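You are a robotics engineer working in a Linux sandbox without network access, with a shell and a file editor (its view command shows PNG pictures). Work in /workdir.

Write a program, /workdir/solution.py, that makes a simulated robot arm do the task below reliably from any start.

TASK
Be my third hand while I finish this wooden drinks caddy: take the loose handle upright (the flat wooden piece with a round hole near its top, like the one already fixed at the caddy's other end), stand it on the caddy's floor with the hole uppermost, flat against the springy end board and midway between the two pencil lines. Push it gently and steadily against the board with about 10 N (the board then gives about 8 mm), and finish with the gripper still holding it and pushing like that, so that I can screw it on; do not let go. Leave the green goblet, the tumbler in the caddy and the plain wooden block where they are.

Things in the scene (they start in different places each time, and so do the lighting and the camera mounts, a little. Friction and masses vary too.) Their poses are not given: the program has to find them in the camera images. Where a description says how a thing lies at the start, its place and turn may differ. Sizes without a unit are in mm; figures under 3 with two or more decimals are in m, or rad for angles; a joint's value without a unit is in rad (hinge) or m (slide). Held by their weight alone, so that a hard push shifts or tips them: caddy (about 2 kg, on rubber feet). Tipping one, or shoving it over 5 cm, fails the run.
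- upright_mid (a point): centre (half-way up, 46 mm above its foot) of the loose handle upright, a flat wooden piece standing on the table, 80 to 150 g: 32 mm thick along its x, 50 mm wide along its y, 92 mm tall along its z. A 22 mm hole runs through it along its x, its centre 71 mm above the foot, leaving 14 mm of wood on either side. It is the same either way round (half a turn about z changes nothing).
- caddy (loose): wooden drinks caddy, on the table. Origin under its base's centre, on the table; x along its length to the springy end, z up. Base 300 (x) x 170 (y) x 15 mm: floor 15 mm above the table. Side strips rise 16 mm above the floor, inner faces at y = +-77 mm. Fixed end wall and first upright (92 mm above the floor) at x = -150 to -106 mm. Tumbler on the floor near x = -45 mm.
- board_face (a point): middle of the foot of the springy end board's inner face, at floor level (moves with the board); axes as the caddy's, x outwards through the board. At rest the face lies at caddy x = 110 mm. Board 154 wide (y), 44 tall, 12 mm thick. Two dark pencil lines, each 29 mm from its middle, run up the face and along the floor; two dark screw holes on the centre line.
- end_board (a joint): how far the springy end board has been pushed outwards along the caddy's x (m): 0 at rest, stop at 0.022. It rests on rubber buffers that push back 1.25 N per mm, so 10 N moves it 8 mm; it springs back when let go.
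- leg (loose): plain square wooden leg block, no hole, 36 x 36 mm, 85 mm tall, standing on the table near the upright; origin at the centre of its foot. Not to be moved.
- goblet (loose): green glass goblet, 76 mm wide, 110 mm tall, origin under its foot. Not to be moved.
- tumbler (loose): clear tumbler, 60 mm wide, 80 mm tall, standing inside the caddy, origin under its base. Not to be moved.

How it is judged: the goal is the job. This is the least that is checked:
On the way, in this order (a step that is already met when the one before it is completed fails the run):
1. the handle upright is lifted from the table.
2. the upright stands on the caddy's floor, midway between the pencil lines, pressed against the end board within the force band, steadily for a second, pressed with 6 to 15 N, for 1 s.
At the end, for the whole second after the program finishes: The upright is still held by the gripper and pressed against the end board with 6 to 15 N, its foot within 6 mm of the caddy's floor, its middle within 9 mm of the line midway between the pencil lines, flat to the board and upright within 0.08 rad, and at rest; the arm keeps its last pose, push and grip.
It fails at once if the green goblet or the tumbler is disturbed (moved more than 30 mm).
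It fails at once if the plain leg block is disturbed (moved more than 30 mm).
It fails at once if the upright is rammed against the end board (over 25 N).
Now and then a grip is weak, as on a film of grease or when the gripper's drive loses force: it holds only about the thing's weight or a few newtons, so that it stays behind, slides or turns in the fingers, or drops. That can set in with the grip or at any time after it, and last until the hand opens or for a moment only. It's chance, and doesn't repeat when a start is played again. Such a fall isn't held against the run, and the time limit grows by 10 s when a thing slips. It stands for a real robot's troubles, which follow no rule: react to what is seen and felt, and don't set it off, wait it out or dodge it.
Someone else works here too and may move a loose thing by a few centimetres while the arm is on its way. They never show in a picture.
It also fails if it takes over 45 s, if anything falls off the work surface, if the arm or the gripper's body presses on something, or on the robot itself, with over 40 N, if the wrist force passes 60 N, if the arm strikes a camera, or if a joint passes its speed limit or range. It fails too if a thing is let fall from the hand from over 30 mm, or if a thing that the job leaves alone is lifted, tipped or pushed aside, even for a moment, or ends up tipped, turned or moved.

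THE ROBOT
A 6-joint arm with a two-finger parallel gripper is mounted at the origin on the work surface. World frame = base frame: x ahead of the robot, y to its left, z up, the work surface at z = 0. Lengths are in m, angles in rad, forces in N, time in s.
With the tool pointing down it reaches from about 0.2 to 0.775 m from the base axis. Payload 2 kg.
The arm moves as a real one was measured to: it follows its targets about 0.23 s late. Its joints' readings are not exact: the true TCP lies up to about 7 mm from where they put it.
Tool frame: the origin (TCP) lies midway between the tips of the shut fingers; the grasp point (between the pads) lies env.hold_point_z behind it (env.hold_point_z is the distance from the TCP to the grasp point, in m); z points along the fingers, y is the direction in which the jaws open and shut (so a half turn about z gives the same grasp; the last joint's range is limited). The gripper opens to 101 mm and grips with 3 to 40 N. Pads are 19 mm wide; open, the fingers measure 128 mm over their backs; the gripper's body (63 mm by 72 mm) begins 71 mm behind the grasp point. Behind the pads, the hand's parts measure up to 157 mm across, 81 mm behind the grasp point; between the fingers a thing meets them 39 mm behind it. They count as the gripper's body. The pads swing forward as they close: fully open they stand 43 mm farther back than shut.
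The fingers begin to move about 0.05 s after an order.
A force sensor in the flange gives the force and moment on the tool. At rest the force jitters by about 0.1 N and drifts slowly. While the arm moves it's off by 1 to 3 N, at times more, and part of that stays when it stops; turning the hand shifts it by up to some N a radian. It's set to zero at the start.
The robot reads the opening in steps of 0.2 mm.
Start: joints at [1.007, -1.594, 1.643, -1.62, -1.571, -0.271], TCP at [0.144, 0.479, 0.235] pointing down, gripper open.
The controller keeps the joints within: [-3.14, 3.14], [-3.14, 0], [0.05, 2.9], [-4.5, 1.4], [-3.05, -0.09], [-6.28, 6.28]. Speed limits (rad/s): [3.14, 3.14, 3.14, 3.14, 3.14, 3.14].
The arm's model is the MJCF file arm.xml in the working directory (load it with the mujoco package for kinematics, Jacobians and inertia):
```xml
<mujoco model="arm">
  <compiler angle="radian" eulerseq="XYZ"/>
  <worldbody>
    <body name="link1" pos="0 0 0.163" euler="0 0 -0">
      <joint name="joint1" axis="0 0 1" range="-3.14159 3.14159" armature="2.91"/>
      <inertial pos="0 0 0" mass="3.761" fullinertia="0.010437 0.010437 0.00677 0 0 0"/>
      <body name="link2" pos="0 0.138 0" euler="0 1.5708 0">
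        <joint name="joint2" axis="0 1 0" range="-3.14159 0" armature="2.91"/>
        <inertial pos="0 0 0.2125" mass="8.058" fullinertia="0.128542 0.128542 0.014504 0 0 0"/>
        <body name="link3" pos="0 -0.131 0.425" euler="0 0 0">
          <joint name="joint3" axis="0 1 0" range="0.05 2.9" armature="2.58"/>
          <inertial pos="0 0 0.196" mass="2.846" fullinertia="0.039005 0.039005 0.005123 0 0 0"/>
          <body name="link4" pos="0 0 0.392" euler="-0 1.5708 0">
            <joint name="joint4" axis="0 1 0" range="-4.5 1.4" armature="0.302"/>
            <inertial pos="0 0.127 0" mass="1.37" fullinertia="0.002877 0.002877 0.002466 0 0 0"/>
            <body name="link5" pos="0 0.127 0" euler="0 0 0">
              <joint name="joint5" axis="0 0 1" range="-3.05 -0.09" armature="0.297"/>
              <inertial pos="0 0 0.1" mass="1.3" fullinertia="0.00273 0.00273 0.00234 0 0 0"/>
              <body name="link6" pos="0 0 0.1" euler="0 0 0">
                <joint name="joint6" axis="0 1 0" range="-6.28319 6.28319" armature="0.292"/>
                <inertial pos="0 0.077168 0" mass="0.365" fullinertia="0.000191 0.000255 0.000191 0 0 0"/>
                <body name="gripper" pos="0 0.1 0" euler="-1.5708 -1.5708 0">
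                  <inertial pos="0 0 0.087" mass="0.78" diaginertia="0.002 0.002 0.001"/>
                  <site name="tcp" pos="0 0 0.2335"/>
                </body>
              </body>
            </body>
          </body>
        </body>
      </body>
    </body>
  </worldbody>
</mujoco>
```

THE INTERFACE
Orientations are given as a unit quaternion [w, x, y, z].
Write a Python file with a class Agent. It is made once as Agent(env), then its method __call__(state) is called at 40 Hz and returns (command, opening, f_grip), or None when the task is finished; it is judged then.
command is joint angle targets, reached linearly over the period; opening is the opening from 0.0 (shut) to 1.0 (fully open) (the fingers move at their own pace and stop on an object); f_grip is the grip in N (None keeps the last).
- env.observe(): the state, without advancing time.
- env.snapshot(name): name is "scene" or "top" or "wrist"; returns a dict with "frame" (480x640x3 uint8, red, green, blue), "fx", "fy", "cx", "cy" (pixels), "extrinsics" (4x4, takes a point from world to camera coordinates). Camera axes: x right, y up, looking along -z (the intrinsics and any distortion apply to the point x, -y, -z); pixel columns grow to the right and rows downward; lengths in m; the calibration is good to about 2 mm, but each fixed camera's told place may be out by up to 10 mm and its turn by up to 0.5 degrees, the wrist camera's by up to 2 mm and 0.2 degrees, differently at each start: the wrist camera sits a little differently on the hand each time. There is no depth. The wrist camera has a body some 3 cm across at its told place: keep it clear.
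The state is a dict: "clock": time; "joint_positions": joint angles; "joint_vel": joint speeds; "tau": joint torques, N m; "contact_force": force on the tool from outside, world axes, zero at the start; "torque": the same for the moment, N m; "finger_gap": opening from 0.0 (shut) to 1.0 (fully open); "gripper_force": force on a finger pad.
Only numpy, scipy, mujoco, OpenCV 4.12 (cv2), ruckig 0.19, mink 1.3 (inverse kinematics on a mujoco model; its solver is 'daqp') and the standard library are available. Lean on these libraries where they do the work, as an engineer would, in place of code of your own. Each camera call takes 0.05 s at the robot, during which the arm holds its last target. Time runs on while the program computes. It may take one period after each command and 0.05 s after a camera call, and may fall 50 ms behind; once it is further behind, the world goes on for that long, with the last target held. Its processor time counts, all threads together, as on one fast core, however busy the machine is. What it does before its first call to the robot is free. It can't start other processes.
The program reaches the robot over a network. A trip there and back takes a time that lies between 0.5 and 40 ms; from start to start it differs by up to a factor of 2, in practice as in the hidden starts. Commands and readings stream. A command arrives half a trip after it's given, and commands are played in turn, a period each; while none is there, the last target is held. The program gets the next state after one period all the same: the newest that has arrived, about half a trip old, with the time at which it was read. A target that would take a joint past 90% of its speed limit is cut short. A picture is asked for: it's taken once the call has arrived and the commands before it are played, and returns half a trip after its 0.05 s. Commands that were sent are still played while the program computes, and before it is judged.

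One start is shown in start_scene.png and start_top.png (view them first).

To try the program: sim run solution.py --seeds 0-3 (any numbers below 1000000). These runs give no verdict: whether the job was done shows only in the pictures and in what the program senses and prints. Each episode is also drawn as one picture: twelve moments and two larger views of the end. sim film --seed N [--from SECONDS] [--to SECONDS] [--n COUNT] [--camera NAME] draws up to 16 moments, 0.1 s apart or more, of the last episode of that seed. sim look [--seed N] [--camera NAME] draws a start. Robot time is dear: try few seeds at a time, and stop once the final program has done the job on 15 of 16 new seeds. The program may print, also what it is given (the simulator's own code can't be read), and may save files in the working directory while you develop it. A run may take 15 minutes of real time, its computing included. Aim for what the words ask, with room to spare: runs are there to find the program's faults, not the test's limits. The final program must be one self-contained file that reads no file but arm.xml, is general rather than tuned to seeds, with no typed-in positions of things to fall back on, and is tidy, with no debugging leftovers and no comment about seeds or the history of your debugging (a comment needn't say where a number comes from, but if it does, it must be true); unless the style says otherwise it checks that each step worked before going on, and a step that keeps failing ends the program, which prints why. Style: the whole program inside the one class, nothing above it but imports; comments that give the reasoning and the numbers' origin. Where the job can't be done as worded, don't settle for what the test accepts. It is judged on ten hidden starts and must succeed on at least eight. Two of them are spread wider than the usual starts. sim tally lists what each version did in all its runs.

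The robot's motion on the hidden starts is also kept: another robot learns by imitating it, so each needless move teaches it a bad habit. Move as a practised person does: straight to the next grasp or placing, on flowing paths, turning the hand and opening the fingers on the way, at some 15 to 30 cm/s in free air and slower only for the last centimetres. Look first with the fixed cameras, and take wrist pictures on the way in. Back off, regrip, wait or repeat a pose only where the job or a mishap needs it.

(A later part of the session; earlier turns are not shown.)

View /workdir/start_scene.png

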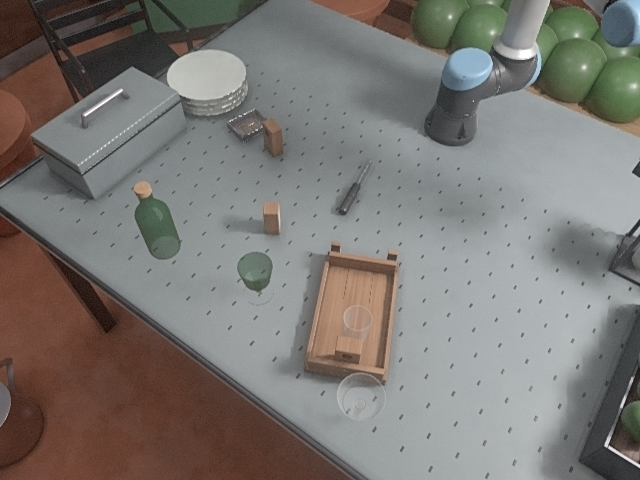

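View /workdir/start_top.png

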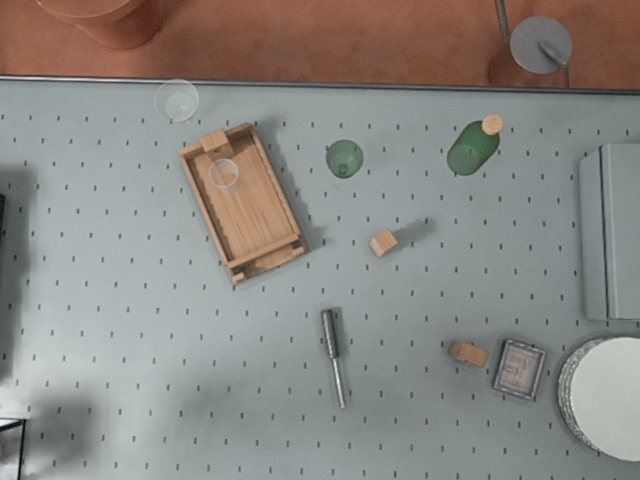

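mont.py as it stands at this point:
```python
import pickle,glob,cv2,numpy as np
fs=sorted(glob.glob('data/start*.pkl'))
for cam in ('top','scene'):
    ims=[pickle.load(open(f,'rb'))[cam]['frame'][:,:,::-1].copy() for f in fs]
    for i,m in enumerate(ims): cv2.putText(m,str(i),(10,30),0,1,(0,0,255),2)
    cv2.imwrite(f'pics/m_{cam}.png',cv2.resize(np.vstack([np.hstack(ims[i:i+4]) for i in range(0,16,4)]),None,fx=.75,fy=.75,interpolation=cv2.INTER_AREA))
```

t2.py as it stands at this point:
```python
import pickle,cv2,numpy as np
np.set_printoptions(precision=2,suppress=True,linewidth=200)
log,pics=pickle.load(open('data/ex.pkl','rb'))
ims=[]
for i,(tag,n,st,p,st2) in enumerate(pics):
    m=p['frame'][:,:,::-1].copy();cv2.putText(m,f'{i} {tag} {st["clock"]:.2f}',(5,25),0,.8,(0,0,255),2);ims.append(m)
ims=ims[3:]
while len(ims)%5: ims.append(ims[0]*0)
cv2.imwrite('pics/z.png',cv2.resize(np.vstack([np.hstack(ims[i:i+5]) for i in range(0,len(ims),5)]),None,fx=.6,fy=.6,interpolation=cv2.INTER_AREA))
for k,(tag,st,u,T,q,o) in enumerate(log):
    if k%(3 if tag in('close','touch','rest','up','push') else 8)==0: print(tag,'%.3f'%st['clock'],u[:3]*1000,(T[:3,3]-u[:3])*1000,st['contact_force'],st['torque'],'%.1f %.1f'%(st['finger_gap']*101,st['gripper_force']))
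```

```bash
cd /workdir; cat > solution.py <<'E'
import itertools
from collections import deque
from types import SimpleNamespace

import cv2
import mink
import mujoco
import numpy as np
import ruckig
from scipy.spatial.distance import cdist


class Agent:
    """Stands the loose upright in the caddy and holds it against the springy board with 10 N.

    Things are found by fitting box models to their edges in the pictures: first in the two fixed
    cameras, then on the way in with the wrist camera, which shares the hand's position error and
    so cancels it. The upright is gripped from above across its width. That keeps the pads off the
    hole and off the board, and the jaws centre it. The floor and the board are found by touch.

    The job is a generator that yields once per control period. It only sets goals; __call__ turns
    them into smooth joint targets, so a goal can be changed in flight without stopping.
    """

    class Mishap(Exception):
        """A step did not work, but the job can be taken up again."""

    class Failure(Exception):
        """The job cannot go on."""

    PERIOD = 0.025
    TRIES = 5

    # Shapes as boxes (x0, x1, y0, y1, z0, z1) in mm, from the task's description. The upright's
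    # origin is its centre. The fixed wall's height, the strips' ends and the two buffer posts are
    # not described; they were matched to the pictures.
    UPRIGHT = [(-16, 16, -25, 25, -46, 46)]
    LEG = [(-18, 18, -18, 18, 0, 85)]
    CADDY = [(-150, 150, -85, 85, 0, 15), (-150, 110, 77, 85, 15, 31), (-150, 110, -85, -77, 15, 31),
             (-150, -138, -82, 82, 15, 55), (-138, -106, -25, 25, 15, 107), (110, 122, -77, 77, 15, 59),
             (144, 152, 55, 77, 15, 59), (144, 152, -77, -55, 15, 59)]
    # The clear tumbler is not looked for: this box is its described place with 25 mm to spare.
    TUMBLER = [(-100, 10, -60, 60, 15, 95)]
    HALF = np.array([0.016, 0.025, 0.046])    # the upright's half sizes
    HOLE_Z, HOLE_RADIUS = 0.025, 0.011        # its hole, measured from its centre
    FLOOR, BOARD_X, BOARD_TOP = 0.015, 0.110, 0.059
    GOBLET_HEIGHT = 0.110
    # (red - blue) / brightness measures about 0.14 on the wood and -0.015 on the table.
    WOOD = 0.06

    STROKE = 0.101
    GRIP = 40.0             # the push is carried by the pads' friction, so grip fully
    LIGHT_GRIP = 6.0        # lets a slipped upright slide back and level itself as it lands
    # The palm meets a thing 54 mm behind the TCP; this leaves 11 mm over the upright's top while
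    # keeping the pads low, near the line of the push.
    GRASP_DEPTH = 0.043
    CRUISE = 0.28
    CARRY_FOOT = 0.080      # the foot's height on the way: 21 mm over the board
    LANDING_GAP = 0.012     # from the board when coming down; the pictures are good to some 3 mm

    PUSH = 10.0
    BOARD_STIFFNESS = 1250.0
    ARM_STIFFNESS = 9000.0  # measured: the hand stays 1.1 mm short of its target at 10 N
    # The moment readings match a pivot at the last joint's origin, this far behind the TCP.
    SENSOR_ARM = 0.3335

    def __init__(self, env):
        cv2.setNumThreads(1)
        self.env = env
        self.shapes = {name: self.corners(boxes) for name, boxes in
                       dict(upright=self.UPRIGHT, leg=self.LEG, caddy=self.CADDY, tumbler=self.TUMBLER).items()}
        model = mujoco.MjModel.from_xml_path("arm.xml")
        self.sensed, self.commanded = mink.Configuration(model), mink.Configuration(model)
        self.ik_task = mink.FrameTask("tcp", "site", position_cost=1.0, orientation_cost=0.3)
        self.ik_limits = [mink.ConfigurationLimit(model)]
        # Level motion (x, y, yaw, tilt) and height run apart, so that one can flow into the other.
        self.level, self.height = self.mover(4), self.mover(1)
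        self.opening, self.grip = 1.0, self.GRIP
        self.state = self.hand = None     # the latest readings, and the hand pose they give
        self.recent = deque(maxlen=8)     # the last 0.2 s of readings
        self.mount = None                 # the wrist camera in the tool frame
        self.poses = {}                   # where the caddy, the leg and the upright are
        self.glassware = None             # (x, y, top) samples of the green glass things
        self.held = None                  # the upright in the tool frame, while it is gripped
        self.held_gap = 0.0
        self.steps = self.job()

    def __call__(self, state):
        first = self.state is None
        self.state = state
        self.recent.append(state)
        self.sensed.update(state["joint_positions"])
        self.hand = self.sensed.get_transform_frame_to_world("tcp", "site").as_matrix()
        if first:
            self.commanded.update(state["joint_positions"])
            for mover, start in ((self.level, [*self.hand[:2, 3], self.yaw(self.hand), 0.0]),
                                 (self.height, [self.hand[2, 3]])):
                mover.input.current_position = mover.input.target_position = start
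        try:
            next(self.steps)
        except StopIteration:
            return None
        except self.Failure as why:
            print(f"Giving up: {why}.")
            return None
        for mover in (self.level, self.height):
            mover.planner.update(mover.input, mover.output)
            mover.output.pass_to_input(mover.input)
        x, y, yaw, tilt = self.level.input.current_position
        target = self.tool_pose([x, y, self.height.input.current_position[0]], yaw, tilt)
        self.ik_task.set_target(mink.SE3.from_matrix(target))
        for _ in range(2):
            step = mink.solve_ik(self.commanded, [self.ik_task], 1.0, "daqp", damping=1e-5, limits=self.ik_limits)
            self.commanded.integrate_inplace(step, 1.0)
        return self.commanded.q.copy(), self.opening, self.grip

    # ------------------------------------------------------------------ the job

    def job(self):
        self.survey()
        for _ in range(self.TRIES):
            try:
                grasp = yield from self.fetch()
                if not grasp.final:
                    yield from self.stand_up(grasp)
                    continue
                if not self.in_lane():
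                    yield from self.carry()
                    yield from self.land()
                yield from self.press()
                return
            except self.Mishap as why:
                print(f"{self.state['clock']:.1f} s: {why}; taking it up again.")
                if self.poses["upright"] is None:
                    yield from self.look_for_upright()
        raise self.Failure(f"the upright was not in place after {self.TRIES} grasps")

    def fetch(self):
        """Goes to the upright, correcting from wrist pictures on the way in, and grips it."""
        grasp = self.choose_grasp()
        self.opening = grasp.gap / self.STROKE
        if not self.straddles(grasp):
            grasp = yield from self.come_over(grasp)
            self.go_height(self.aim(grasp)[2], 0.15)
            # One more picture while there is still room to pull up before the tips reach the top.
            yield from self.until(lambda: self.hand[2, 3] < self.aim(grasp)[2] + 0.060)
            shift = self.track_upright(self.look("wrist"))
            if shift is None or shift > 0.008:
                self.go_height(self.aim(grasp)[2] + 0.09, 0.2, 2.0)
                yield from self.until(self.settled)
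                raise self.Mishap("the upright is no longer under the hand")
        *goal, yaw = self.aim(grasp)
        self.go_level(goal, yaw, grasp.tilt)
        self.go_height(goal[2], 0.15)
        free = self.mean("contact_force")[2]
        # 12 N is well above the sensor's error in motion.
        blocked = lambda: self.state["contact_force"][2] - free > 12
        yield from self.until(lambda: blocked() or np.linalg.norm(self.hand[:3, 3] - goal) < 0.002)
        if blocked():
            self.go_height(goal[2] + 0.09, 0.2, 3.0)
            yield from self.until(self.settled)
            raise self.Mishap("the fingers came down on something")
        yield from self.close(grasp)
        return grasp

    def come_over(self, grasp):
        """Brings the hand over the upright, already sinking, until a picture confirms the aim."""
        *goal, yaw = self.aim(grasp)
        over = max(goal[2] + 0.11, self.tallest_on_way(goal) + 0.035)
        if self.hand[2, 3] < over - 0.02:
            self.go_height(over, 0.2)
            yield from self.until(lambda: self.hand[2, 3] > over - 0.045)
        else:
            # Lose the spare height evenly along the way.
            slope = (self.hand[2, 3] - over) / max(self.distance(goal) - 0.1, 0.05)
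            self.go_height(over, np.clip(slope * self.CRUISE, 0.02, 0.15))
        for near in (0.11, 0.035, 0.02, 0.01, 0.01):
            self.go_level(goal, yaw, grasp.tilt)
            yield from self.until(lambda: self.distance(goal) < near and self.turn_left() < 3 * near + 0.1)
            shift = self.track_upright(self.look("wrist"))
            if shift is not None and shift > 0.02:
                grasp = self.choose_grasp()
                self.opening = grasp.gap / self.STROKE
            *goal, yaw = self.aim(grasp)
            if shift is not None:
                self.go_height(goal[2] + 0.06, 0.12)
                if near < 0.1 and shift < 0.008:
                    self.go_level(goal, yaw, grasp.tilt)
                    return grasp
        self.poses["upright"] = None
        raise self.Mishap("the wrist camera does not find the upright")

    def close(self, grasp):
        """Grips, checks the width that was caught, and notes how the upright sits in the hand."""
        self.opening, self.grip = 0.0, self.GRIP
        yield from self.wait(0.2)
        yield from self.until(lambda: abs(self.recent[-3]["finger_gap"] - self.state["finger_gap"]) < 0.003)
        if abs(self.gap() - grasp.width) > 0.004:
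            self.poses["upright"] = None
            raise self.Mishap(f"the fingers closed to {self.gap() * 1000:.0f} mm")
        # The pads have squared the upright up and centred it; the picture adds the rest.
        guess = np.linalg.inv(self.hand) @ self.poses["upright"]
        guess[:3, :3], guess[1, 3] = grasp.inside[:3, :3], 0.0
        self.held_gap = self.gap()
        self.held = self.fit_in_hand(self.look("wrist"), guess, [0.003, 0.002, 0.002, 0.003, 0.01, 0.003]).pose

    def carry(self):
        """Lifts the upright, checks that it came along, and takes it over its place in the caddy."""
        start = self.hand[2, 3]
        *goal, yaw = self.place(self.LANDING_GAP)
        over = self.foot_to_hand(max(self.CARRY_FOOT, self.tallest_on_way(goal) + 0.02))
        self.go_height(over, 0.2)
        yield from self.until(lambda: self.hand[2, 3] > start + 0.010)
        view = self.look("wrist")
        if self.has_slipped(view):
            yield from self.put_back(view, start)
            raise self.Mishap("the upright slipped as it was lifted")
        # Set off at once unless something stands close by; the foot climbs at least 1 in 2.5.
        clear = self.foot_to_hand(self.tallest_on_way(goal, slope=0.4))
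        yield from self.until(lambda: self.height.input.current_position[0] > min(clear, over - 0.001))
        for near in (0.13, 0.03, 0.015, 0.01, 0.01):
            self.go_level(goal, yaw)
            yield from self.until(lambda: self.distance(goal) < near and self.turn_left() < 3 * near + 0.05)
            view = self.look("wrist")
            shift = self.track_caddy(view)
            *goal, yaw = self.place(self.LANDING_GAP)
            if near < 0.1 and shift is not None and shift < 0.008:
                self.go_level(goal, yaw)
                if self.has_slipped(view):
                    yield from self.until(lambda: self.distance(goal) < 0.004)
                    yield from self.set_down(goal[2])
                    raise self.Mishap("the upright slipped on the way")
                return
        raise self.Failure("the wrist camera does not find the caddy")

    def land(self):
        """Lowers the upright until its foot is felt to touch the caddy's floor."""
        self.go_height(self.place(self.LANDING_GAP)[2] + 0.002, 0.15)
        yield from self.until(lambda: self.hand[2, 3] < self.place(self.LANDING_GAP)[2] + 0.045)
        view = self.look("wrist")
        self.track_caddy(view)
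        *goal, yaw = self.place(self.LANDING_GAP)
        self.go_level(goal, yaw)
        if self.has_slipped(view):
            yield from self.set_down(goal[2])
            raise self.Mishap("the upright slipped on the way down")
        if not (yield from self.touch_down(goal[2])):
            yield from self.release()
            raise self.Mishap("the floor was not felt where it was seen")

    def press(self):
        """Slides the upright up to the board, pushes with 10 N and checks that it all stays so."""
        *goal, yaw = self.place(0.0)
        out = self.poses["caddy"][:3, 0]
        # Just clear of the floor, so that no friction there is taken for the board's push.
        rest = self.height.input.target_position[0]
        self.go_height(rest + 0.0005, 0.02)
        yield from self.wait(0.3)
        # The force reading wanders by newtons when the arm moves; the moment it makes about the
        # wrist, a third of a metre away, is some ten times cleaner. The board's top edge bears.
        lever = self.SENSOR_ARM + goal[2] - self.poses["caddy"][2, 3] - self.BOARD_TOP
        axis = np.cross([0, 0, 1], out)
        unloaded = self.mean("torque", 2) @ axis
        force = lambda: (self.mean("torque", 2) @ axis - unloaded) / lever
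        travel = lambda: (self.hand[:3, 3] - goal) @ out
        contact, steady = None, 0
        advance = travel()
        for _ in range(int(7 / self.PERIOD)):
            # Where the board's face rests, judging by how hard it pushes back now.
            face = travel() - force() / self.BOARD_STIFFNESS
            if contact is None and force() > 2.0:
                contact = face
            # The hand going on without the push growing means that the fingers are sliding.
            if face > (0.008 if contact is None else contact + 0.004) or force() > 1.6 * self.PUSH:
                break
            if force() < 0.9 * self.PUSH and not steady:
                advance = face + self.PUSH / self.BOARD_STIFFNESS + self.PUSH / self.ARM_STIFFNESS
            else:
                steady = steady + 1 if abs(force() - self.PUSH) < 1.0 else 1
                self.go_height(rest - 0.0003, 0.02)
                # Trim the last newton over about a second, slow against the arm's 0.23 s lag.
                if abs(force() - self.PUSH) > 0.4:
                    advance += (self.PUSH - force()) / self.BOARD_STIFFNESS * self.PERIOD
            self.go_level(goal + advance * out, yaw, speed=0.02)
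            if steady * self.PERIOD > 1.5:
                if self.has_slipped(self.look("wrist")):
                    break
                print(f"Holding the upright against the board with {force():.1f} N; "
                      f"the board gave {(travel() - contact) * 1000:.1f} mm.")
                return
            yield from self.tick()
        # Ease off first, or the board would flick the upright over when the fingers open.
        self.go_level(goal + (min(contact or 0.0, 0.0) - 0.002) * out, yaw, speed=0.05)
        self.go_height(rest, 0.02)
        yield from self.until(self.settled)
        yield from self.release()
        raise self.Mishap("the grip did not carry the push")

    # ------------------------------------------------------------------ putting things right

    def touch_down(self, expected):
        """Sinks until the foot touches and rests it there. Says whether it was felt."""
        self.go_height(expected + 0.002, 0.15)
        yield from self.until(lambda: self.hand[2, 3] < expected + 0.012)
        # Contact measured 16 N/mm and the arm runs on for some 0.1 s: 6 mm/s gives about 10 N.
        self.go_height(expected - 0.008, 0.006)
        free = self.mean("contact_force")[2]
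        while self.hand[2, 3] > expected - 0.007:
            yield from self.tick()
            load = self.state["contact_force"][2] - free
            if load > 3.0:
                self.go_height(self.hand[2, 3] + 0.0002, 0.05, 2.0)
                return True
            free += 0.05 * load
        return False

    def set_down(self, height):
        """Stands a slipped upright down: it lands early, and slides back up in a light grip."""
        self.go_height(height, 0.06)
        yield from self.until(lambda: self.hand[2, 3] < height + 0.04)
        self.grip = self.LIGHT_GRIP
        yield from self.until(lambda: self.hand[2, 3] < height + 0.002)
        yield from self.release()

    def put_back(self, view, height):
        """Ends a lift that failed: lets go if the upright stayed behind, else lowers it first."""
        self.go_height(height, 0.06, 2.0)
        fit = self.fit([view], "upright", self.poses["upright"], [0.005, 0.005, 0.01, 0, 0, 0.1])
        if fit.pose[2, 3] - self.poses["upright"][2, 3] < 0.005:
            self.go_height(self.hand[2, 3], 0.06, 2.0)
            yield from self.release(self.poses["upright"])
        else:
            yield from self.set_down(height)

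    def release(self, expected=None):
        """Opens the fingers round the standing upright and sees where it has settled."""
        if expected is None:
            pose = self.hand @ self.held
            expected = self.frame(pose[:3, 3], self.yaw(pose))
        self.poses["upright"], self.held = expected, None
        self.opening = (self.held_gap + 0.016) / self.STROKE
        yield from self.wait(0.5)
        if self.track_upright(self.look("wrist")) is None:
            self.poses["upright"] = None

    def stand_up(self, grasp):
        """Stands a fallen or hemmed-in upright where it is, turned so that it can be gripped well."""
        pose = self.poses["upright"]
        centre = pose[:3, 3] + [0, 0, self.HALF[2] - abs(pose[2, :3]) @ self.HALF]
        now = self.level.input.current_position[2]
        options = []
        for turn in np.radians(np.arange(-90, 91, 15)):
            hand = self.tool_pose([0, 0, 0], now + turn, -grasp.tilt)
            standing = self.frame(centre, self.yaw(hand @ grasp.inside))
            hand[:3, 3] = centre - hand[:3, :3] @ self.held[:3, 3]
            regrasp = self.tool_pose(centre + [0, 0, self.HALF[2] - self.GRASP_DEPTH], self.yaw(standing))
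            room = min(self.clearance(hand, grasp.width + 0.016), self.clearance(regrasp, 0.07), 0.02)
            options.append((room - 0.002 * abs(turn), now + turn, hand[:3, 3]))
        _, yaw, goal = max(options, key=lambda option: option[0])
        start = self.hand[2, 3]
        self.go_height(goal[2] + 0.03, 0.15)
        yield from self.until(lambda: self.hand[2, 3] > start + 0.015)
        self.go_level(goal, yaw, -grasp.tilt)
        yield from self.until(lambda: self.distance(goal) < 0.004 and self.turn_left() < 0.03)
        yield from self.touch_down(goal[2])
        yield from self.release()
        self.go_height(goal[2] + 0.10, 0.2)
        yield from self.until(lambda: self.hand[2, 3] > goal[2] + 0.06)
        if self.poses["upright"] is None:
            raise self.Mishap("the upright did not stay standing")

    def look_for_upright(self):
        """Rises over the place where the upright was lost and finds it, standing or lying."""
        spot = self.hand[:3, 3].copy()
        yaw = self.level.input.current_position[2]
        self.held = None
        self.go_level(spot, yaw, self.level.input.current_position[3])
        self.go_height(0.20, 0.2)
        yield from self.until(lambda: self.hand[2, 3] > 0.13)
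        self.opening = 1.0
        # The camera sees more ahead of the fingers than behind them, so stand back.
        for back in (0.03, 0.12):
            self.go_level(self.apply(self.frame(spot, yaw), [-back, 0, 0]), yaw)
            yield from self.until(self.settled)
            self.poses["upright"] = self.hunt(self.look("wrist"), spot)
            if self.poses["upright"] is not None:
                return
        raise self.Failure("the upright is lost, or lies where it cannot be gripped")

    # ------------------------------------------------------------------ planning

    def choose_grasp(self):
        """Picks the grasp with room for the fingers that needs the least turning.

        Only a grip from above across the width ends the job. The others serve to stand the upright
        up: lying, it is taken with the hand leaning 45 degrees, to be set down leaning the other way.
        """
        pose = self.poses["upright"]
        standing = pose[2, 2] > 0.7
        along = -pose[:3, 2] if standing else (-pose[:3, 2] - [0, 0, 1]) / np.sqrt(2)
        # Lying, the TCP goes just past the centre and 12 mm up: the pads' corners clear the ground.
        tcp = (self.apply(pose, [0, 0, self.HALF[2] - self.GRASP_DEPTH]) if standing
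               else pose[:3, 3] + [0, 0, 0.012 - abs(pose[2, :3]) @ self.HALF] + 0.005 * pose[:3, 2])
        now = self.level.input.current_position[2]
        last = self.nearest(self.yaw(self.poses["caddy"]) + np.pi, now)
        options = []
        for axis, sign in itertools.product((1, 0), (1, -1)):
            jaws = sign * pose[:3, axis]
            if abs(jaws[2]) > 0.3:
                continue
            yaw = self.nearest(np.arctan2(jaws[0], -jaws[1]), (now + last) / 2)
            tilt = np.arcsin(along @ [np.cos(yaw), np.sin(yaw), 0])
            hand = self.tool_pose(tcp, yaw, tilt)
            width = 2 * self.HALF[axis]
            # Open less, down to 6 mm a side, where a neighbour stands close.
            for gap in width + np.array([0.022, 0.016, 0.012]):
                room = self.clearance(hand, gap)
                if room > 0.010:
                    break
            final = standing and axis == 1
            cost = 0.5 * abs(yaw - now) + abs(last - yaw) + 10 * (not final) + 5000 * max(0.005 - room, 0)
            options.append(SimpleNamespace(cost=cost, room=room, final=final, yaw=yaw, tilt=tilt, gap=gap,
                                           width=width, inside=np.linalg.inv(hand) @ pose))
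        best = min(options, key=lambda option: option.cost)
        if best.room < 0.002:
            raise self.Failure("there is no room for the fingers round the upright")
        return best

    def aim(self, grasp):
        """The hand's (x, y, z, yaw) for a grasp, by the latest estimate of the upright."""
        hand = self.poses["upright"] @ np.linalg.inv(grasp.inside)
        return np.array([*hand[:3, 3], self.nearest(self.yaw(hand), grasp.yaw)])

    def place(self, gap):
        """The hand's (x, y, z, yaw) that stands the upright on the centre line, this far from the board.

        The wrist camera goes on the caddy's inner side, from where it sees both side strips.
        """
        caddy = self.poses["caddy"]
        yaw = self.nearest(self.yaw(caddy) + np.pi, self.level.input.current_position[2])
        centre = self.apply(caddy, [self.BOARD_X - gap - self.HALF[0], 0, self.FLOOR + self.HALF[2]])
        return np.array([*self.apply(self.tool_pose(centre, yaw), -self.held[:3, 3]), yaw])

    def foot_to_hand(self, height):
        return height + self.HALF[2] + self.held[2, 3]

    def in_lane(self):
        """Whether the gripped upright already stands between the pencil lines, ready to be pushed."""
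        *goal, yaw = self.place(0.0)
        along, across, _ = (self.hand[:3, 3] - goal) @ self.poses["caddy"][:3, :3]
        return -0.03 < along < 0.005 and abs(across) < 0.01 and abs(yaw - self.level.input.current_position[2]) < 0.15

    def straddles(self, grasp):
        """Whether the open fingers are already on both sides of the upright, as after a release."""
        *goal, yaw = self.aim(grasp)
        ahead, aside, _ = (self.hand[:3, 3] - goal) @ self.hand[:3, :3]
        _, _, now, tilt = self.level.input.current_position
        return (abs(ahead) < 0.02 and abs(aside) < 0.006 and self.hand[2, 3] < goal[2] + 0.05
                and abs(yaw - now) + abs(grasp.tilt - tilt) < 0.2)

    def obstacles(self):
        """Points (x, y, top) that cover all known things but the upright."""
        points = [self.glassware]
        for name, owner in (("leg", "leg"), ("caddy", "caddy"), ("tumbler", "caddy")):
            for low, high in self.shapes[name][:, [0, 7]]:
                x, y = (np.linspace(low[k], high[k], int((high[k] - low[k]) / 0.01) + 2) for k in (0, 1))
                top = np.stack(np.meshgrid(x, y, high[2]), -1).reshape(-1, 3)
                points.append(self.apply(self.poses[owner], top))
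        return np.concatenate(points)

    def clearance(self, hand, gap):
        """The least room round the hand. Things stand on the table, so straight above there is more."""
        parts = self.hand_shape(gap)
        points = self.apply(hand, (parts[:, :, None] + parts[:, None]).reshape(-1, 3) / 2)
        points = np.unique(points.round(4), axis=0)
        things = self.obstacles()
        things = things[np.linalg.norm(things[:, :2] - hand[:2, 3], axis=1) < 0.25]
        room = np.maximum(cdist(points[:, :2], things[:, :2]), points[:, 2:] - things[:, 2])
        return room.min(initial=0.05)

    def tallest_on_way(self, goal, slope=0.0):
        """The height to clear on the straight way to a goal, less what a climb gains on the way."""
        things = self.obstacles()
        offsets, way = things[:, :2] - self.hand[:2, 3], np.asarray(goal[:2]) - self.hand[:2, 3]
        length = np.linalg.norm(way) + 1e-9
        along = offsets @ way / length
        aside = np.linalg.norm(offsets - np.outer(along.clip(0, length), way / length), axis=1)
        # Hand and upright reach 40 mm to each side; the rest allows for a thing being moved.
        met = (aside < 0.075) & (along > 0)
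        return np.max(things[met, 2] - slope * (along[met] - 0.04).clip(0), initial=0.0)

    def hand_shape(self, gap):
        """Convex pieces of eight corners that cover the hand, in the tool frame."""
        # The pads ride on links; 55 mm ones give the described 43 mm of swing over the stroke.
        back = 55 * (1 - np.sqrt(1 - min(0.058 + gap / 0.11, 0.98) ** 2))
        half = 500 * gap
        finger = self.corners([(-10, 10, half, half + 14, -back - 45, -back)])[0]
        link = self.corners([(-15, 15, half, half + 29, -back - 62, -back - 36)])[0]
        root = link.copy()
        root[::2] = self.corners([(-15, 15, 5, 45, -100, -100)])[0, ::2]
        side = np.array([finger, link, root])
        camera = self.corners([(-17, 17) * 3]) + self.mount[:3, 3]
        return np.concatenate([side, side * [1, -1, 1], self.corners([(-36, 36, -36, 36, -230, -86)]), camera])

    # ------------------------------------------------------------------ moving

    def mover(self, dofs):
        given = ruckig.InputParameter(dofs)
        given.synchronization = ruckig.Synchronization.Phase
        given.max_velocity = given.max_acceleration = given.max_jerk = [1.0] * dofs
        return SimpleNamespace(planner=ruckig.Ruckig(dofs, self.PERIOD), input=given,
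                               output=ruckig.OutputParameter(dofs))

    def go_level(self, goal, yaw, tilt=0.0, speed=CRUISE):
        given = self.level.input
        way = np.asarray(goal[:2]) - given.current_position[:2]
        # Ruckig limits each axis by itself; scale the limit so that it holds along the path.
        speed *= max(abs(way).max() / (np.linalg.norm(way) + 1e-9), 0.7)
        given.target_position = [goal[0], goal[1], yaw, tilt]
        given.max_velocity = [speed, speed, 1.4, 1.0]
        given.max_acceleration = [0.7, 0.7, 3.5, 2.5]
        given.max_jerk = [6.0, 6.0, 30.0, 20.0]

    def go_height(self, height, speed, acceleration=0.7):
        given = self.height.input
        given.target_position, given.max_velocity = [height], [speed]
        given.max_acceleration, given.max_jerk = [acceleration], [12 * acceleration]

    def tick(self):
        """Lets one period pass, and notices if the fingers have closed on nothing."""
        yield
        if self.held is not None and self.gap() < self.held_gap - 0.006:
            self.held = self.poses["upright"] = None
            raise self.Mishap("the upright slipped out of the fingers")

    def until(self, done):
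        for _ in range(int(8 / self.PERIOD)):
            if done():
                return
            yield from self.tick()
        raise self.Failure("the arm does not reach its goal")

    def wait(self, seconds):
        for _ in range(round(seconds / self.PERIOD)):
            yield from self.tick()

    def distance(self, goal):
        return np.linalg.norm(self.hand[:2, 3] - goal[:2])

    def turn_left(self):
        wanted = self.tool_pose([0, 0, 0], *self.level.input.target_position[2:])
        return np.linalg.norm(cv2.Rodrigues(wanted[:3, :3].T @ self.hand[:3, :3])[0])

    def settled(self):
        return (self.distance(self.level.input.target_position) < 0.002 and self.turn_left() < 0.02
                and abs(self.hand[2, 3] - self.height.input.target_position[0]) < 0.003)

    def gap(self):
        return self.state["finger_gap"] * self.STROKE

    def mean(self, key, count=8):
        return np.mean([state[key] for state in list(self.recent)[-count:]], axis=0)

    # ------------------------------------------------------------------ finding things

    def survey(self):
        """Finds the caddy, the two blocks and the green glassware in the fixed cameras."""
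        self.mount = np.linalg.inv(self.env.snapshot("wrist")["extrinsics"] @ self.hand)
        views = top, _ = self.look("top"), self.look("scene")
        caddy = self.find_caddy(views)
        # Each fixed camera is a few pixels out; the caddy brings the two into agreement.
        for view, shift in zip(views, caddy.shifts):
            view.centre = view.centre + shift
        self.poses["caddy"] = caddy.pose
        self.find_blocks(views)
        self.find_glassware(top)

    def find_caddy(self, views):
        """Starts from a wooden patch of the caddy's size; the outline tells its ends apart."""
        top, fits = views[0], []
        rows, columns = np.nonzero(top.wood)
        points = self.unproject(top, np.c_[columns, rows], 0.03)[:, :2]
        # Beyond the table lies a floor of much the same colour, well out of the arm's reach.
        near = np.linalg.norm(points, axis=1) < 0.92
        patches = np.zeros_like(top.hidden)
        patches[rows[near], columns[near]] = 1
        labels = cv2.connectedComponents(patches)[1][rows, columns]
        for label in np.nonzero(np.bincount(labels)[1:] > 4000)[0] + 1:
            middle, size, angle = cv2.minAreaRect(points[labels == label].astype(np.float32))
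            yaw = np.radians(angle) + np.pi / 2 * (size[1] > size[0])
            fits += [self.fit(views, "caddy", self.frame([*middle, 0], yaw + turn), [0.05, 0.05, 0, 0, 0, 0.3],
                              drift=4.0, reaches=(24, 16, 10, 6, 4, 4)) for turn in (0, np.pi)]
        best = max(fits, key=lambda fit: fit.match, default=None)
        if best is None or best.match < 0.55:
            raise self.Failure("the caddy is not to be seen")
        return best

    def find_blocks(self, views):
        """Finds the two places where wood stands on the table, and which of them is the upright."""
        axis = np.arange(-0.8, 0.8, 0.005)
        x, y = np.meshgrid(axis[axis > 0], axis)
        grid = np.stack([x, y, 0 * x], -1)
        score = np.ones(x.shape)
        for view in views:
            caddy = self.paint(view, self.shapes["caddy"], self.poses["caddy"], np.zeros_like(view.hidden))
            wood = cv2.blur(view.wood * (caddy == 0), (7, 7))
            score *= np.mean([self.sample(wood, self.project(view, grid + [0, 0, z]))
                              for z in (0.015, 0.045, 0.075)], axis=0)
        score = cv2.GaussianBlur(score * (np.hypot(x, y) < 0.85), (0, 0), 1.5)
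        uprights, legs = [], []
        for _ in range(2):
            spot = grid[np.unravel_index(score.argmax(), score.shape)]
            score[np.hypot(x - spot[0], y - spot[1]) < 0.045] = 0
            for fits, name, height, turns in ((uprights, "upright", self.HALF[2], 4), (legs, "leg", 0.0, 2)):
                tried = [self.fit(views, name, self.frame(spot + [0, 0, height], k * np.pi / 4),
                                  [0.02, 0.02, 0, 0, 0, 1], drift=1.5, reaches=(7, 5, 4, 4)) for k in range(turns)]
                fits.append(max(tried, key=lambda fit: fit.match))
        upright, leg = max(zip(uprights, legs[::-1]), key=lambda pair: pair[0].match + pair[1].match)
        if upright.match < 0.5:
            raise self.Failure("the upright is not to be seen")
        self.poses.update(upright=upright.pose, leg=leg.pose)

    def find_glassware(self, top):
        """Maps green glass from above. What is too long for the goblet's rim counts as a tall bottle."""
        red, green, blue = cv2.split(top.rgb.astype(np.float32))
        mask = green - np.maximum(red, blue) > 0.025 * (red + green + blue + 30)
        outlines = cv2.findContours(mask.astype(np.uint8), cv2.RETR_EXTERNAL, cv2.CHAIN_APPROX_NONE)[0]
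        found = [np.empty((0, 3))]
        for outline in outlines:
            if cv2.contourArea(outline) > 300:
                points = self.unproject(top, outline[::2, 0], self.GOBLET_HEIGHT)
                if cv2.minEnclosingCircle(points[:, :2].astype(np.float32))[1] > 0.05:
                    points[:, 2] = 0.22
                found.append(points)
        self.glassware = np.concatenate(found)

    def track_upright(self, view):
        """Updates the upright from a wrist picture. Returns how far it moved, or None if unseen."""
        pose = self.poses["upright"]
        if self.ground(pose[:3, 3]) > 0:
            # On the caddy it is wood against wood: only its sharp edges show.
            fit = self.fit([view], "upright", pose, [0.005, 0.005, 0.002, 0, 0, 0.1], sharp=True,
                           reaches=(14, 10, 6, 4, 4))
            return self.accept("upright", fit)
        shift = self.accept("upright", self.relocate(view, "upright", 0.5))
        # The leg may have been moved too; it is followed when it is well in view.
        self.paint(view, self.shapes["upright"], self.poses["upright"], view.hidden)
        if len(self.outline(view, "leg", self.poses["leg"])[0]) > 90:
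            self.accept("leg", self.relocate(view, "leg", 0.4), 0.75)
        return shift

    def track_caddy(self, view):
        """Updates the caddy from a wrist picture. Returns how far it moved, or None if unseen."""
        self.paint(view, 1.15 * self.shapes["upright"], view.hand @ self.held, view.hidden)
        before = self.place(0.0)
        if self.accept("caddy", self.relocate(view, "caddy", 0.2)) is None:
            return None
        return np.linalg.norm((self.place(0.0) - before) * [1, 1, 0, 0.1])

    def accept(self, name, fit, least=0.55):
        if fit.match < least or fit.seen < 35:
            return None
        shift = np.linalg.norm(fit.pose[:2, 3] - self.poses[name][:2, 3])
        self.poses[name] = fit.pose
        return shift

    def relocate(self, view, name, turn):
        """Searches 6 cm round a thing's last place for its outline, then fits it closely."""
        pose = self.poses[name]
        fit_from = lambda start: self.fit([view], name, start, [0.01, 0.01, 0.003, 0, 0, 0.2])
        steps = np.arange(-0.06, 0.061, 0.006)
        shifts = np.stack(np.meshgrid(steps, steps, 0.0), -1).reshape(-1, 1, 3)
        # +1 on wood, -1 off it, 0 where the hand hides the answer.
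        sign = cv2.blur(np.where(view.hidden > 0, 0, 2 * view.wood - 1).astype(np.float32), (7, 7))
        best, most = pose, -np.inf
        for angle in turn * np.array([0, -0.5, 0.5, -1, 1]):
            turned = self.frame(pose[:3, 3], angle) @ self.frame(-pose[:3, 3]) @ pose
            points, normals, _ = self.outline(view, name, turned, everywhere=True)
            pixels = self.project(view, self.apply(turned, points[::2]) + shifts)
            inside, outside = (self.sample(sign, pixels + side * normals[::2]) for side in (-6, 6))
            scores = (inside - outside).sum(1) - 20 * np.linalg.norm(shifts[:, 0], axis=1)
            if scores.max() > most:
                best, most = self.frame(shifts[scores.argmax(), 0]) @ turned, scores.max()
        return max(fit_from(pose), fit_from(best), key=lambda fit: fit.match * np.sqrt(fit.seen))

    def fit_in_hand(self, view, guess, freedom):
        from_tool = SimpleNamespace(**vars(view))
        from_tool.extrinsics, from_tool.eye = np.linalg.inv(self.mount), self.mount[:3, 3]
        from_tool.hidden = np.zeros_like(view.hidden)
        return self.fit([from_tool], "upright", guess, freedom, sharp=True, reaches=(10, 7, 4, 3))

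    def has_slipped(self, view):
        """Whether the upright has slid or turned between the pads since it was gripped."""
        fit = self.fit_in_hand(view, self.held, [0.005, 0, 0.005, 0, 0.1, 0])
        slid = np.linalg.norm(fit.pose[:3, 3] - self.held[:3, 3])
        turned = np.linalg.norm(cv2.Rodrigues(fit.pose[:3, :3] @ self.held[:3, :3].T)[0])
        # 0.04 rad is half the tilt that the job allows.
        return fit.match < 0.5 or slid > 0.003 or turned > 0.04

    def ground(self, points):
        """The height of what a thing would stand on: the caddy's floor or the table."""
        local = self.apply(np.linalg.inv(self.poses["caddy"]), points)
        return self.FLOOR * ((abs(local[..., 0]) < 0.15) & (abs(local[..., 1]) < 0.085))

    def hunt(self, view, spot):
        """Finds a dropped upright near a spot by trying every way it can rest. None if it is not there."""
        self.paint(view, self.shapes["leg"], self.poses["leg"], view.hidden)
        steps = np.arange(-0.16, 0.161, 0.005)
        grid = np.stack(np.meshgrid(steps + spot[0], steps + spot[1], 0.0), -1).reshape(-1, 3)
        grid[:, 2] = self.ground(grid)
        solid = cv2.erode(view.wood * (view.hidden == 0), np.ones((15, 15), np.uint8))
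        # Edge strength across eight directions, capped so that many weak edges beat one strong one.
        slopes = [cv2.GaussianBlur(cv2.Sobel(view.grey + view.warmth, -1, *order), (0, 0), 1) / 8
                  for order in ((1, 0), (0, 1))]
        strength = [cv2.dilate(abs(slopes[0] * np.cos(a) + slopes[1] * np.sin(a)).clip(0, 5), np.ones((5, 5)))
                    for a in np.arange(8, dtype=np.float32) * np.float32(np.pi / 8)]
        guesses = []
        for tip in ([0, 0, 0], [0, np.pi / 2, 0], [np.pi / 2, 0, 0]):
            rest = np.eye(4)
            rest[:3, :3] = cv2.Rodrigues(np.array(tip, float))[0]
            centres = grid + [0, 0, abs(rest[2, :3]) @ self.HALF]
            centres = centres[self.sample(solid, self.project(view, centres)) > 0.5] if solid.any() else []
            for yaw in np.radians(np.arange(0, 180, 10)) if len(centres) else ():
                turned = self.frame([0, 0, 0], yaw) @ rest
                guesses.append(self.best_place(view, strength, turned, centres))
        fits = []
        for _, pose in sorted(guesses, key=lambda guess: -guess[0])[:10]:
            # Lying, the hole may be at either end.
            for flip in (0,) if pose[2, 2] > 0.7 else (0, np.pi):
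                start = self.frame(pose[:3, 3], flip) @ self.frame(-pose[:3, 3]) @ pose
                fits.append(self.fit([view], "upright", start, [0.005, 0.005, 0.003, 0, 0, 0.2], sharp=True,
                                     reaches=(8, 6, 4, 3, 3)))
        best = max(fits, key=lambda fit: fit.match, default=None)
        return best.pose if best is not None and best.match > 0.6 and best.seen > 80 else None

    def best_place(self, view, strength, turned, centres):
        """Of many places for the upright turned one way, the one with the most edges under its own."""
        best = (-1.0, None)
        # Which edges show changes only slowly with place, so it is worked out per 8 cm cell.
        cells = np.unique(np.floor(centres[:, :2] / 0.08), axis=0, return_inverse=True)[1]
        for cell in range(cells.max() + 1):
            places = centres[cells == cell]
            points, normals, _ = self.creases(view, self.frame(places.mean(0)) @ turned, 60, everywhere=True)
            pixels = self.project(view, self.apply(turned, points) + places[:, None])
            bins = np.round(np.arctan2(normals[:, 1], normals[:, 0]) / (np.pi / 8)).astype(int) % 8
            scores = sum(self.sample(strength[k], pixels[:, bins == k]).sum(1) for k in set(bins)) / len(points)
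            scores *= self.sample(view.wood, pixels - 4 * normals * (normals @ [0, 0] + 0)[:, None]).mean(1) ** 0.5
            if scores.max() > best[0]:
                best = scores.max(), self.frame(places[scores.argmax()]) @ turned
        return best

    # ------------------------------------------------------------------ fitting models to pictures

    def look(self, camera):
        shot = self.env.snapshot(camera)
        red, green, blue = cv2.split(shot["frame"].astype(np.float32))
        warmth, total = red - blue, red + green + blue
        wood = (warmth > self.WOOD * (total + 30)) & (red > green)
        place = np.linalg.inv(shot["extrinsics"])
        view = SimpleNamespace(rgb=shot["frame"], grey=total / 3, warmth=warmth, wood=wood.astype(np.float32),
                               hidden=np.zeros(red.shape, np.uint8), extrinsics=np.array(shot["extrinsics"]),
                               eye=place[:3, 3], focal=np.array([shot["fx"], -shot["fy"]]),
                               centre=np.array([shot["cx"], shot["cy"]]))
        if camera == "wrist":
            # The hand has moved on since the last readings; the picture's own pose is the true one.
            view.hand = place @ np.linalg.inv(self.mount)
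            self.paint(view, self.hand_shape(self.gap())[:-1], view.hand, view.hidden)
        return view

    def fit(self, views, name, pose, freedom, drift=0.0, reaches=(12, 8, 5, 4), sharp=False):
        """Moves a model until its edges lie on the pictures' (reweighted Gauss-Newton).

        freedom: how far the pose may be out, along and about x, y and z. drift: how many pixels
        each picture may be shifted. reaches: how far to look for an edge in each round, in pixels.
        sharp: use all the upright's edges and its hole instead of the wood-coloured outline.
        """
        pose, moved = pose.copy(), np.zeros(6 + 2 * len(views))
        prior = np.r_[freedom, np.full(2 * len(views), drift)].clip(1e-6) ** -2
        for reach in reaches:
            normal, pull, errors = np.diag(prior), -prior * moved, [np.array([np.inf])]
            for k, view in enumerate(views):
                points, normals, pixels = self.creases(view, pose) if sharp else self.outline(view, name, pose)
                if len(points) < 10:
                    continue
                own = slice(6 + 2 * k, 8 + 2 * k)
                offsets, found = self.edge_offsets(view, pixels + moved[own], normals, reach, sharp)
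                world = self.apply(pose, points)
                nudged = self.project(view, world[:, None] + 1e-4 * np.eye(3)) - pixels[:, None]
                slopes = (nudged * normals[:, None]).sum(2) / 1e-4
                jacobian = np.zeros((len(points), len(moved)))
                jacobian[:, :6] = np.c_[slopes, np.cross(world - pose[:3, 3], slopes)]
                jacobian[:, own] = normals
                # Neighbouring samples err together, so five count as one good to a pixel.
                weights = 0.2 * found / (1 + (offsets / (0.3 * reach)) ** 2)
                normal += jacobian.T @ (jacobian * weights[:, None])
                pull += jacobian.T @ (weights * offsets)
                errors.append(np.where(found, offsets, np.inf))
            step = np.linalg.solve(normal, pull)
            moved += step
            pose[:3, 3] += step[:3]
            pose[:3, :3] = cv2.Rodrigues(step[3:6])[0] @ pose[:3, :3]
        errors = np.concatenate(errors)
        return SimpleNamespace(pose=pose, shifts=moved[6:].reshape(-1, 2), seen=len(errors),
                               match=np.mean(1 / (1 + (errors / 1.5) ** 2)))

    def edge_offsets(self, view, pixels, normals, reach, sharp):
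        """How far along each normal the picture's edge lies, and whether there is one."""
        steps = np.arange(-reach - 4, reach + 5)
        lines = pixels[:, None] + steps[:, None] * normals[:, None]
        # The cameras blur colour over about four pixels, and brightness over about one.
        warmth = self.sample(view.warmth, lines)
        contrast = (warmth[:, 2:-6] + warmth[:, 3:-5] - warmth[:, 5:-3] - warmth[:, 6:-2]) / 2
        if sharp:
            grey = self.sample(view.grey, lines)
            contrast = merit = abs(grey[:, 3:-5] - grey[:, 5:-3]) + 0.5 * abs(contrast)
        else:
            wood = self.sample(view.wood, lines, outside=1) > 0.5
            merit = contrast * (wood[:, :-8] & ~wood[:, 8:])
        merit = merit * (1 - 0.5 * abs(steps[4:-4]) / reach)
        rows, best = np.arange(len(pixels)), merit.argmax(1)
        peak = best.clip(1, 2 * reach - 1)
        before, at, after = (contrast[rows, peak + k] for k in (-1, 0, 1))
        between = np.clip(0.5 * (after - before) / np.maximum(2 * at - before - after, 1e-3), -1, 1)
        return peak - reach + between, merit[rows, best] > 5

    def outline(self, view, name, pose, everywhere=False):
        """Model points on a thing's outline, with their outward normals and places in the picture."""
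        boxes = self.shapes[name]
        ends = []
        for box, pixels in zip(boxes, self.project(view, self.apply(pose, boxes))):
            hull = cv2.convexHull(pixels.astype(np.float32), returnPoints=False).ravel()
            ends.append(np.stack([box[hull], box[np.roll(hull, -1)]], 1))
        points, normals, pixels = self.spread(view, np.concatenate(ends), pose, 150 * min(len(boxes), 5))
        keep = self.sample(self.paint(view, boxes, pose, np.zeros_like(view.hidden)), pixels + 2.5 * normals) < 128
        if not everywhere:
            keep &= self.in_sight(view, pixels, normals)
        return points[keep], normals[keep], pixels[keep]

    def creases(self, view, pose, count=200, everywhere=False):
        """As outline(), for all edges of the upright that face the camera and the rim of its hole."""
        box = self.shapes["upright"][0]
        eye = self.apply(np.linalg.inv(pose), view.eye)
        facing = np.sign(box) * eye > self.HALF
        ends = [box[[a, a | bit]] for a in range(8) for bit in (1, 2, 4)
                if not a & bit and (facing[a] & facing[a | bit]).any()]
        if abs(eye[0]) > self.HALF[0]:
            angles = np.linspace(0, 2 * np.pi, 17)
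            rim = np.c_[np.full(17, np.sign(eye[0]) * self.HALF[0]), self.HOLE_RADIUS * np.cos(angles),
                        self.HOLE_Z + self.HOLE_RADIUS * np.sin(angles)]
            ends += list(np.stack([rim[:-1], rim[1:]], 1))
        points, normals, pixels = self.spread(view, np.array(ends), pose, count)
        keep = everywhere | self.in_sight(view, pixels, normals)
        return points[keep], normals[keep], pixels[keep]

    def spread(self, view, ends, pose, count):
        """Spreads sample points over a model's edges, by the edges' lengths in the picture."""
        spans = np.diff(self.project(view, self.apply(pose, ends)), axis=1)[:, 0]
        lengths = np.linalg.norm(spans, axis=1) + 1e-9
        total = np.cumsum(lengths)
        along = (np.arange(count) + 0.5) / count * total[-1]
        edge = np.searchsorted(total, along)
        left = ((total[edge] - along) / lengths[edge])[:, None]
        points = ends[edge, 0] * left + ends[edge, 1] * (1 - left)
        normals = (spans[:, ::-1] * [1, -1] / lengths[:, None])[edge]
        return points, normals, self.project(view, self.apply(pose, points))

    def in_sight(self, view, pixels, normals):
        both_sides = pixels[:, None] + np.array([[-4], [4]]) * normals[:, None]
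        return self.sample(view.hidden, both_sides, outside=255).max(1) < 128

    def paint(self, view, boxes, pose, mask):
        for pixels in self.project(view, self.apply(pose, boxes)):
            cv2.fillConvexPoly(mask, cv2.convexHull(np.round(pixels).astype(np.int32)), 255)
        return mask

    def project(self, view, points):
        local = self.apply(view.extrinsics, points)
        return view.centre + view.focal * local[..., :2] / np.maximum(-local[..., 2:], 0.01)

    @staticmethod
    def unproject(view, pixels, height):
        rays = np.c_[(pixels - view.centre) / view.focal, -np.ones(len(pixels))] @ view.extrinsics[:3, :3]
        return view.eye + rays * (height - view.eye[2]) / rays[:, 2:]

    @staticmethod
    def sample(image, pixels, outside=0):
        places = pixels.astype(np.float32).reshape(len(pixels), -1, 2)
        return cv2.remap(image, places, None, cv2.INTER_LINEAR, borderValue=outside).reshape(pixels.shape[:-1])

    # ------------------------------------------------------------------ geometry

    @staticmethod
    def corners(boxes):
        return np.array([list(itertools.product(box[0:2], box[2:4], box[4:6])) for box in boxes]) / 1000

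    @staticmethod
    def frame(position, yaw=0.0):
        pose = np.eye(4)
        pose[:2, :2] = [[np.cos(yaw), -np.sin(yaw)], [np.sin(yaw), np.cos(yaw)]]
        pose[:3, 3] = position
        return pose

    def tool_pose(self, position, yaw, tilt=0.0):
        """The hand pointing down with its x along yaw, then its fingers tilted towards that way."""
        down = np.diag([1.0, -1.0, -1.0, 1.0])
        down[:3, :3] = down[:3, :3] @ cv2.Rodrigues(np.array([0.0, tilt, 0.0]))[0]
        return self.frame(position, yaw) @ down

    @staticmethod
    def apply(pose, points):
        return np.asarray(points) @ pose[:3, :3].T + pose[:3, 3]

    @staticmethod
    def yaw(pose):
        return np.arctan2(pose[1, 0], pose[0, 0])

    @staticmethod
    def nearest(angle, to):
        return to + (angle - to + np.pi) % (2 * np.pi) - np.pi
E
cat > off.py <<'E'
import os; os.environ['OMP_NUM_THREADS']='1'; os.environ['OPENBLAS_NUM_THREADS']='1'
import pickle,glob,time,cv2,numpy as np
from solution import Agent
np.set_printoptions(precision=3,suppress=True,linewidth=200)
class Env:
    def snapshot(s,n): return s.d[n]
def make(d,st):
    e=Env();e.d=d;a=Agent(e);a.state=st;a.sensed.update(st['joint_positions']);a.hand=a.sensed.get_transform_frame_to_world('tcp','site').as_matrix()
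    a.level.input.current_position=[*a.hand[:2,3],a.yaw(a.hand),0];return a
E
cat > t4.py <<'E'
from off import *
D=[pickle.load(open(f,'rb')) for f in sorted(glob.glob('data/start*.pkl'))]
for i,d in enumerate(D):
    a=make(d,d['st']);t=time.time();a.survey();t1=time.time();g=a.choose_grasp()
    u=a.poses['upright'];dd=np.linalg.norm(a.glassware[:,:2]-u[:2,3],axis=1)
    print(i,u[:2,3],'%.2f %.2f'%(t1-t,time.time()-t1),'room %.3f gap %.3f yaw %.2f'%(g.room,g.gap,g.yaw),g.final,[dd[np.isclose(a.glassware[:,2],z)].min(initial=9).round(3) for z in (.11,.22)],a.tallest_on_way(u[:3,3]))
mount=a.mount;G=a.glassware
log,pics=pickle.load(open('data/ex.pkl','rb'));a=make(D[3],D[3]['st']);a.survey();ims=[]
def load(i):
    a.env.d={'wrist':pics[i][3]};a.state=pics[i][2];v=a.look('wrist');a.hand=v.hand;return v
for i in (3,4,5,7,11,13):
    t=time.time();v=load(i);s=a.track_upright(v);print(i,s,a.poses['upright'][:3,3]*1000,time.time()-t)
    if i in(4,11): ims.append((v.rgb[:,:,::-1]*(1-.4*(v.hidden>0))[...,None]+np.array([80,0,0])*(v.hidden>0)[...,None]).astype(np.uint8))
a.level.input.current_position=[0,0,a.yaw(a.hand),0];g=a.choose_grasp();v=load(14)
guess=np.linalg.inv(a.hand)@a.poses['upright'];guess[:3,:3],guess[1,3]=g.inside[:3,:3],0
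f=a.fit_in_hand(v,guess,[0.003, 0.002, 0.002, 0.003, 0.01, 0.003]);a.held=f.pose;print(guess,f)
for i in range(15,31):
    t=time.time();v=load(i);f=a.fit_in_hand(v,a.held,[0.005, 0, 0.005, 0, 0.1, 0]);s=a.track_caddy(v) if i>19 else None
    print(i,'%.2f'%f.match,(f.pose-a.held)[:3,3]*1000,cv2.Rodrigues(f.pose[:3,:3]@a.held[:3,:3].T)[0].ravel(),s,a.poses['caddy'][:3,3]*1000,'%.3f %.3f'%(a.yaw(a.poses['caddy']),time.time()-t))
    if i in(22,): ims.append((v.rgb[:,:,::-1]*(1-.4*(v.hidden>0))[...,None]+np.array([80,0,0])*(v.hidden>0)[...,None]).astype(np.uint8))
cv2.imwrite('pics/z.png',np.hstack(ims))
E
python t4.py
```

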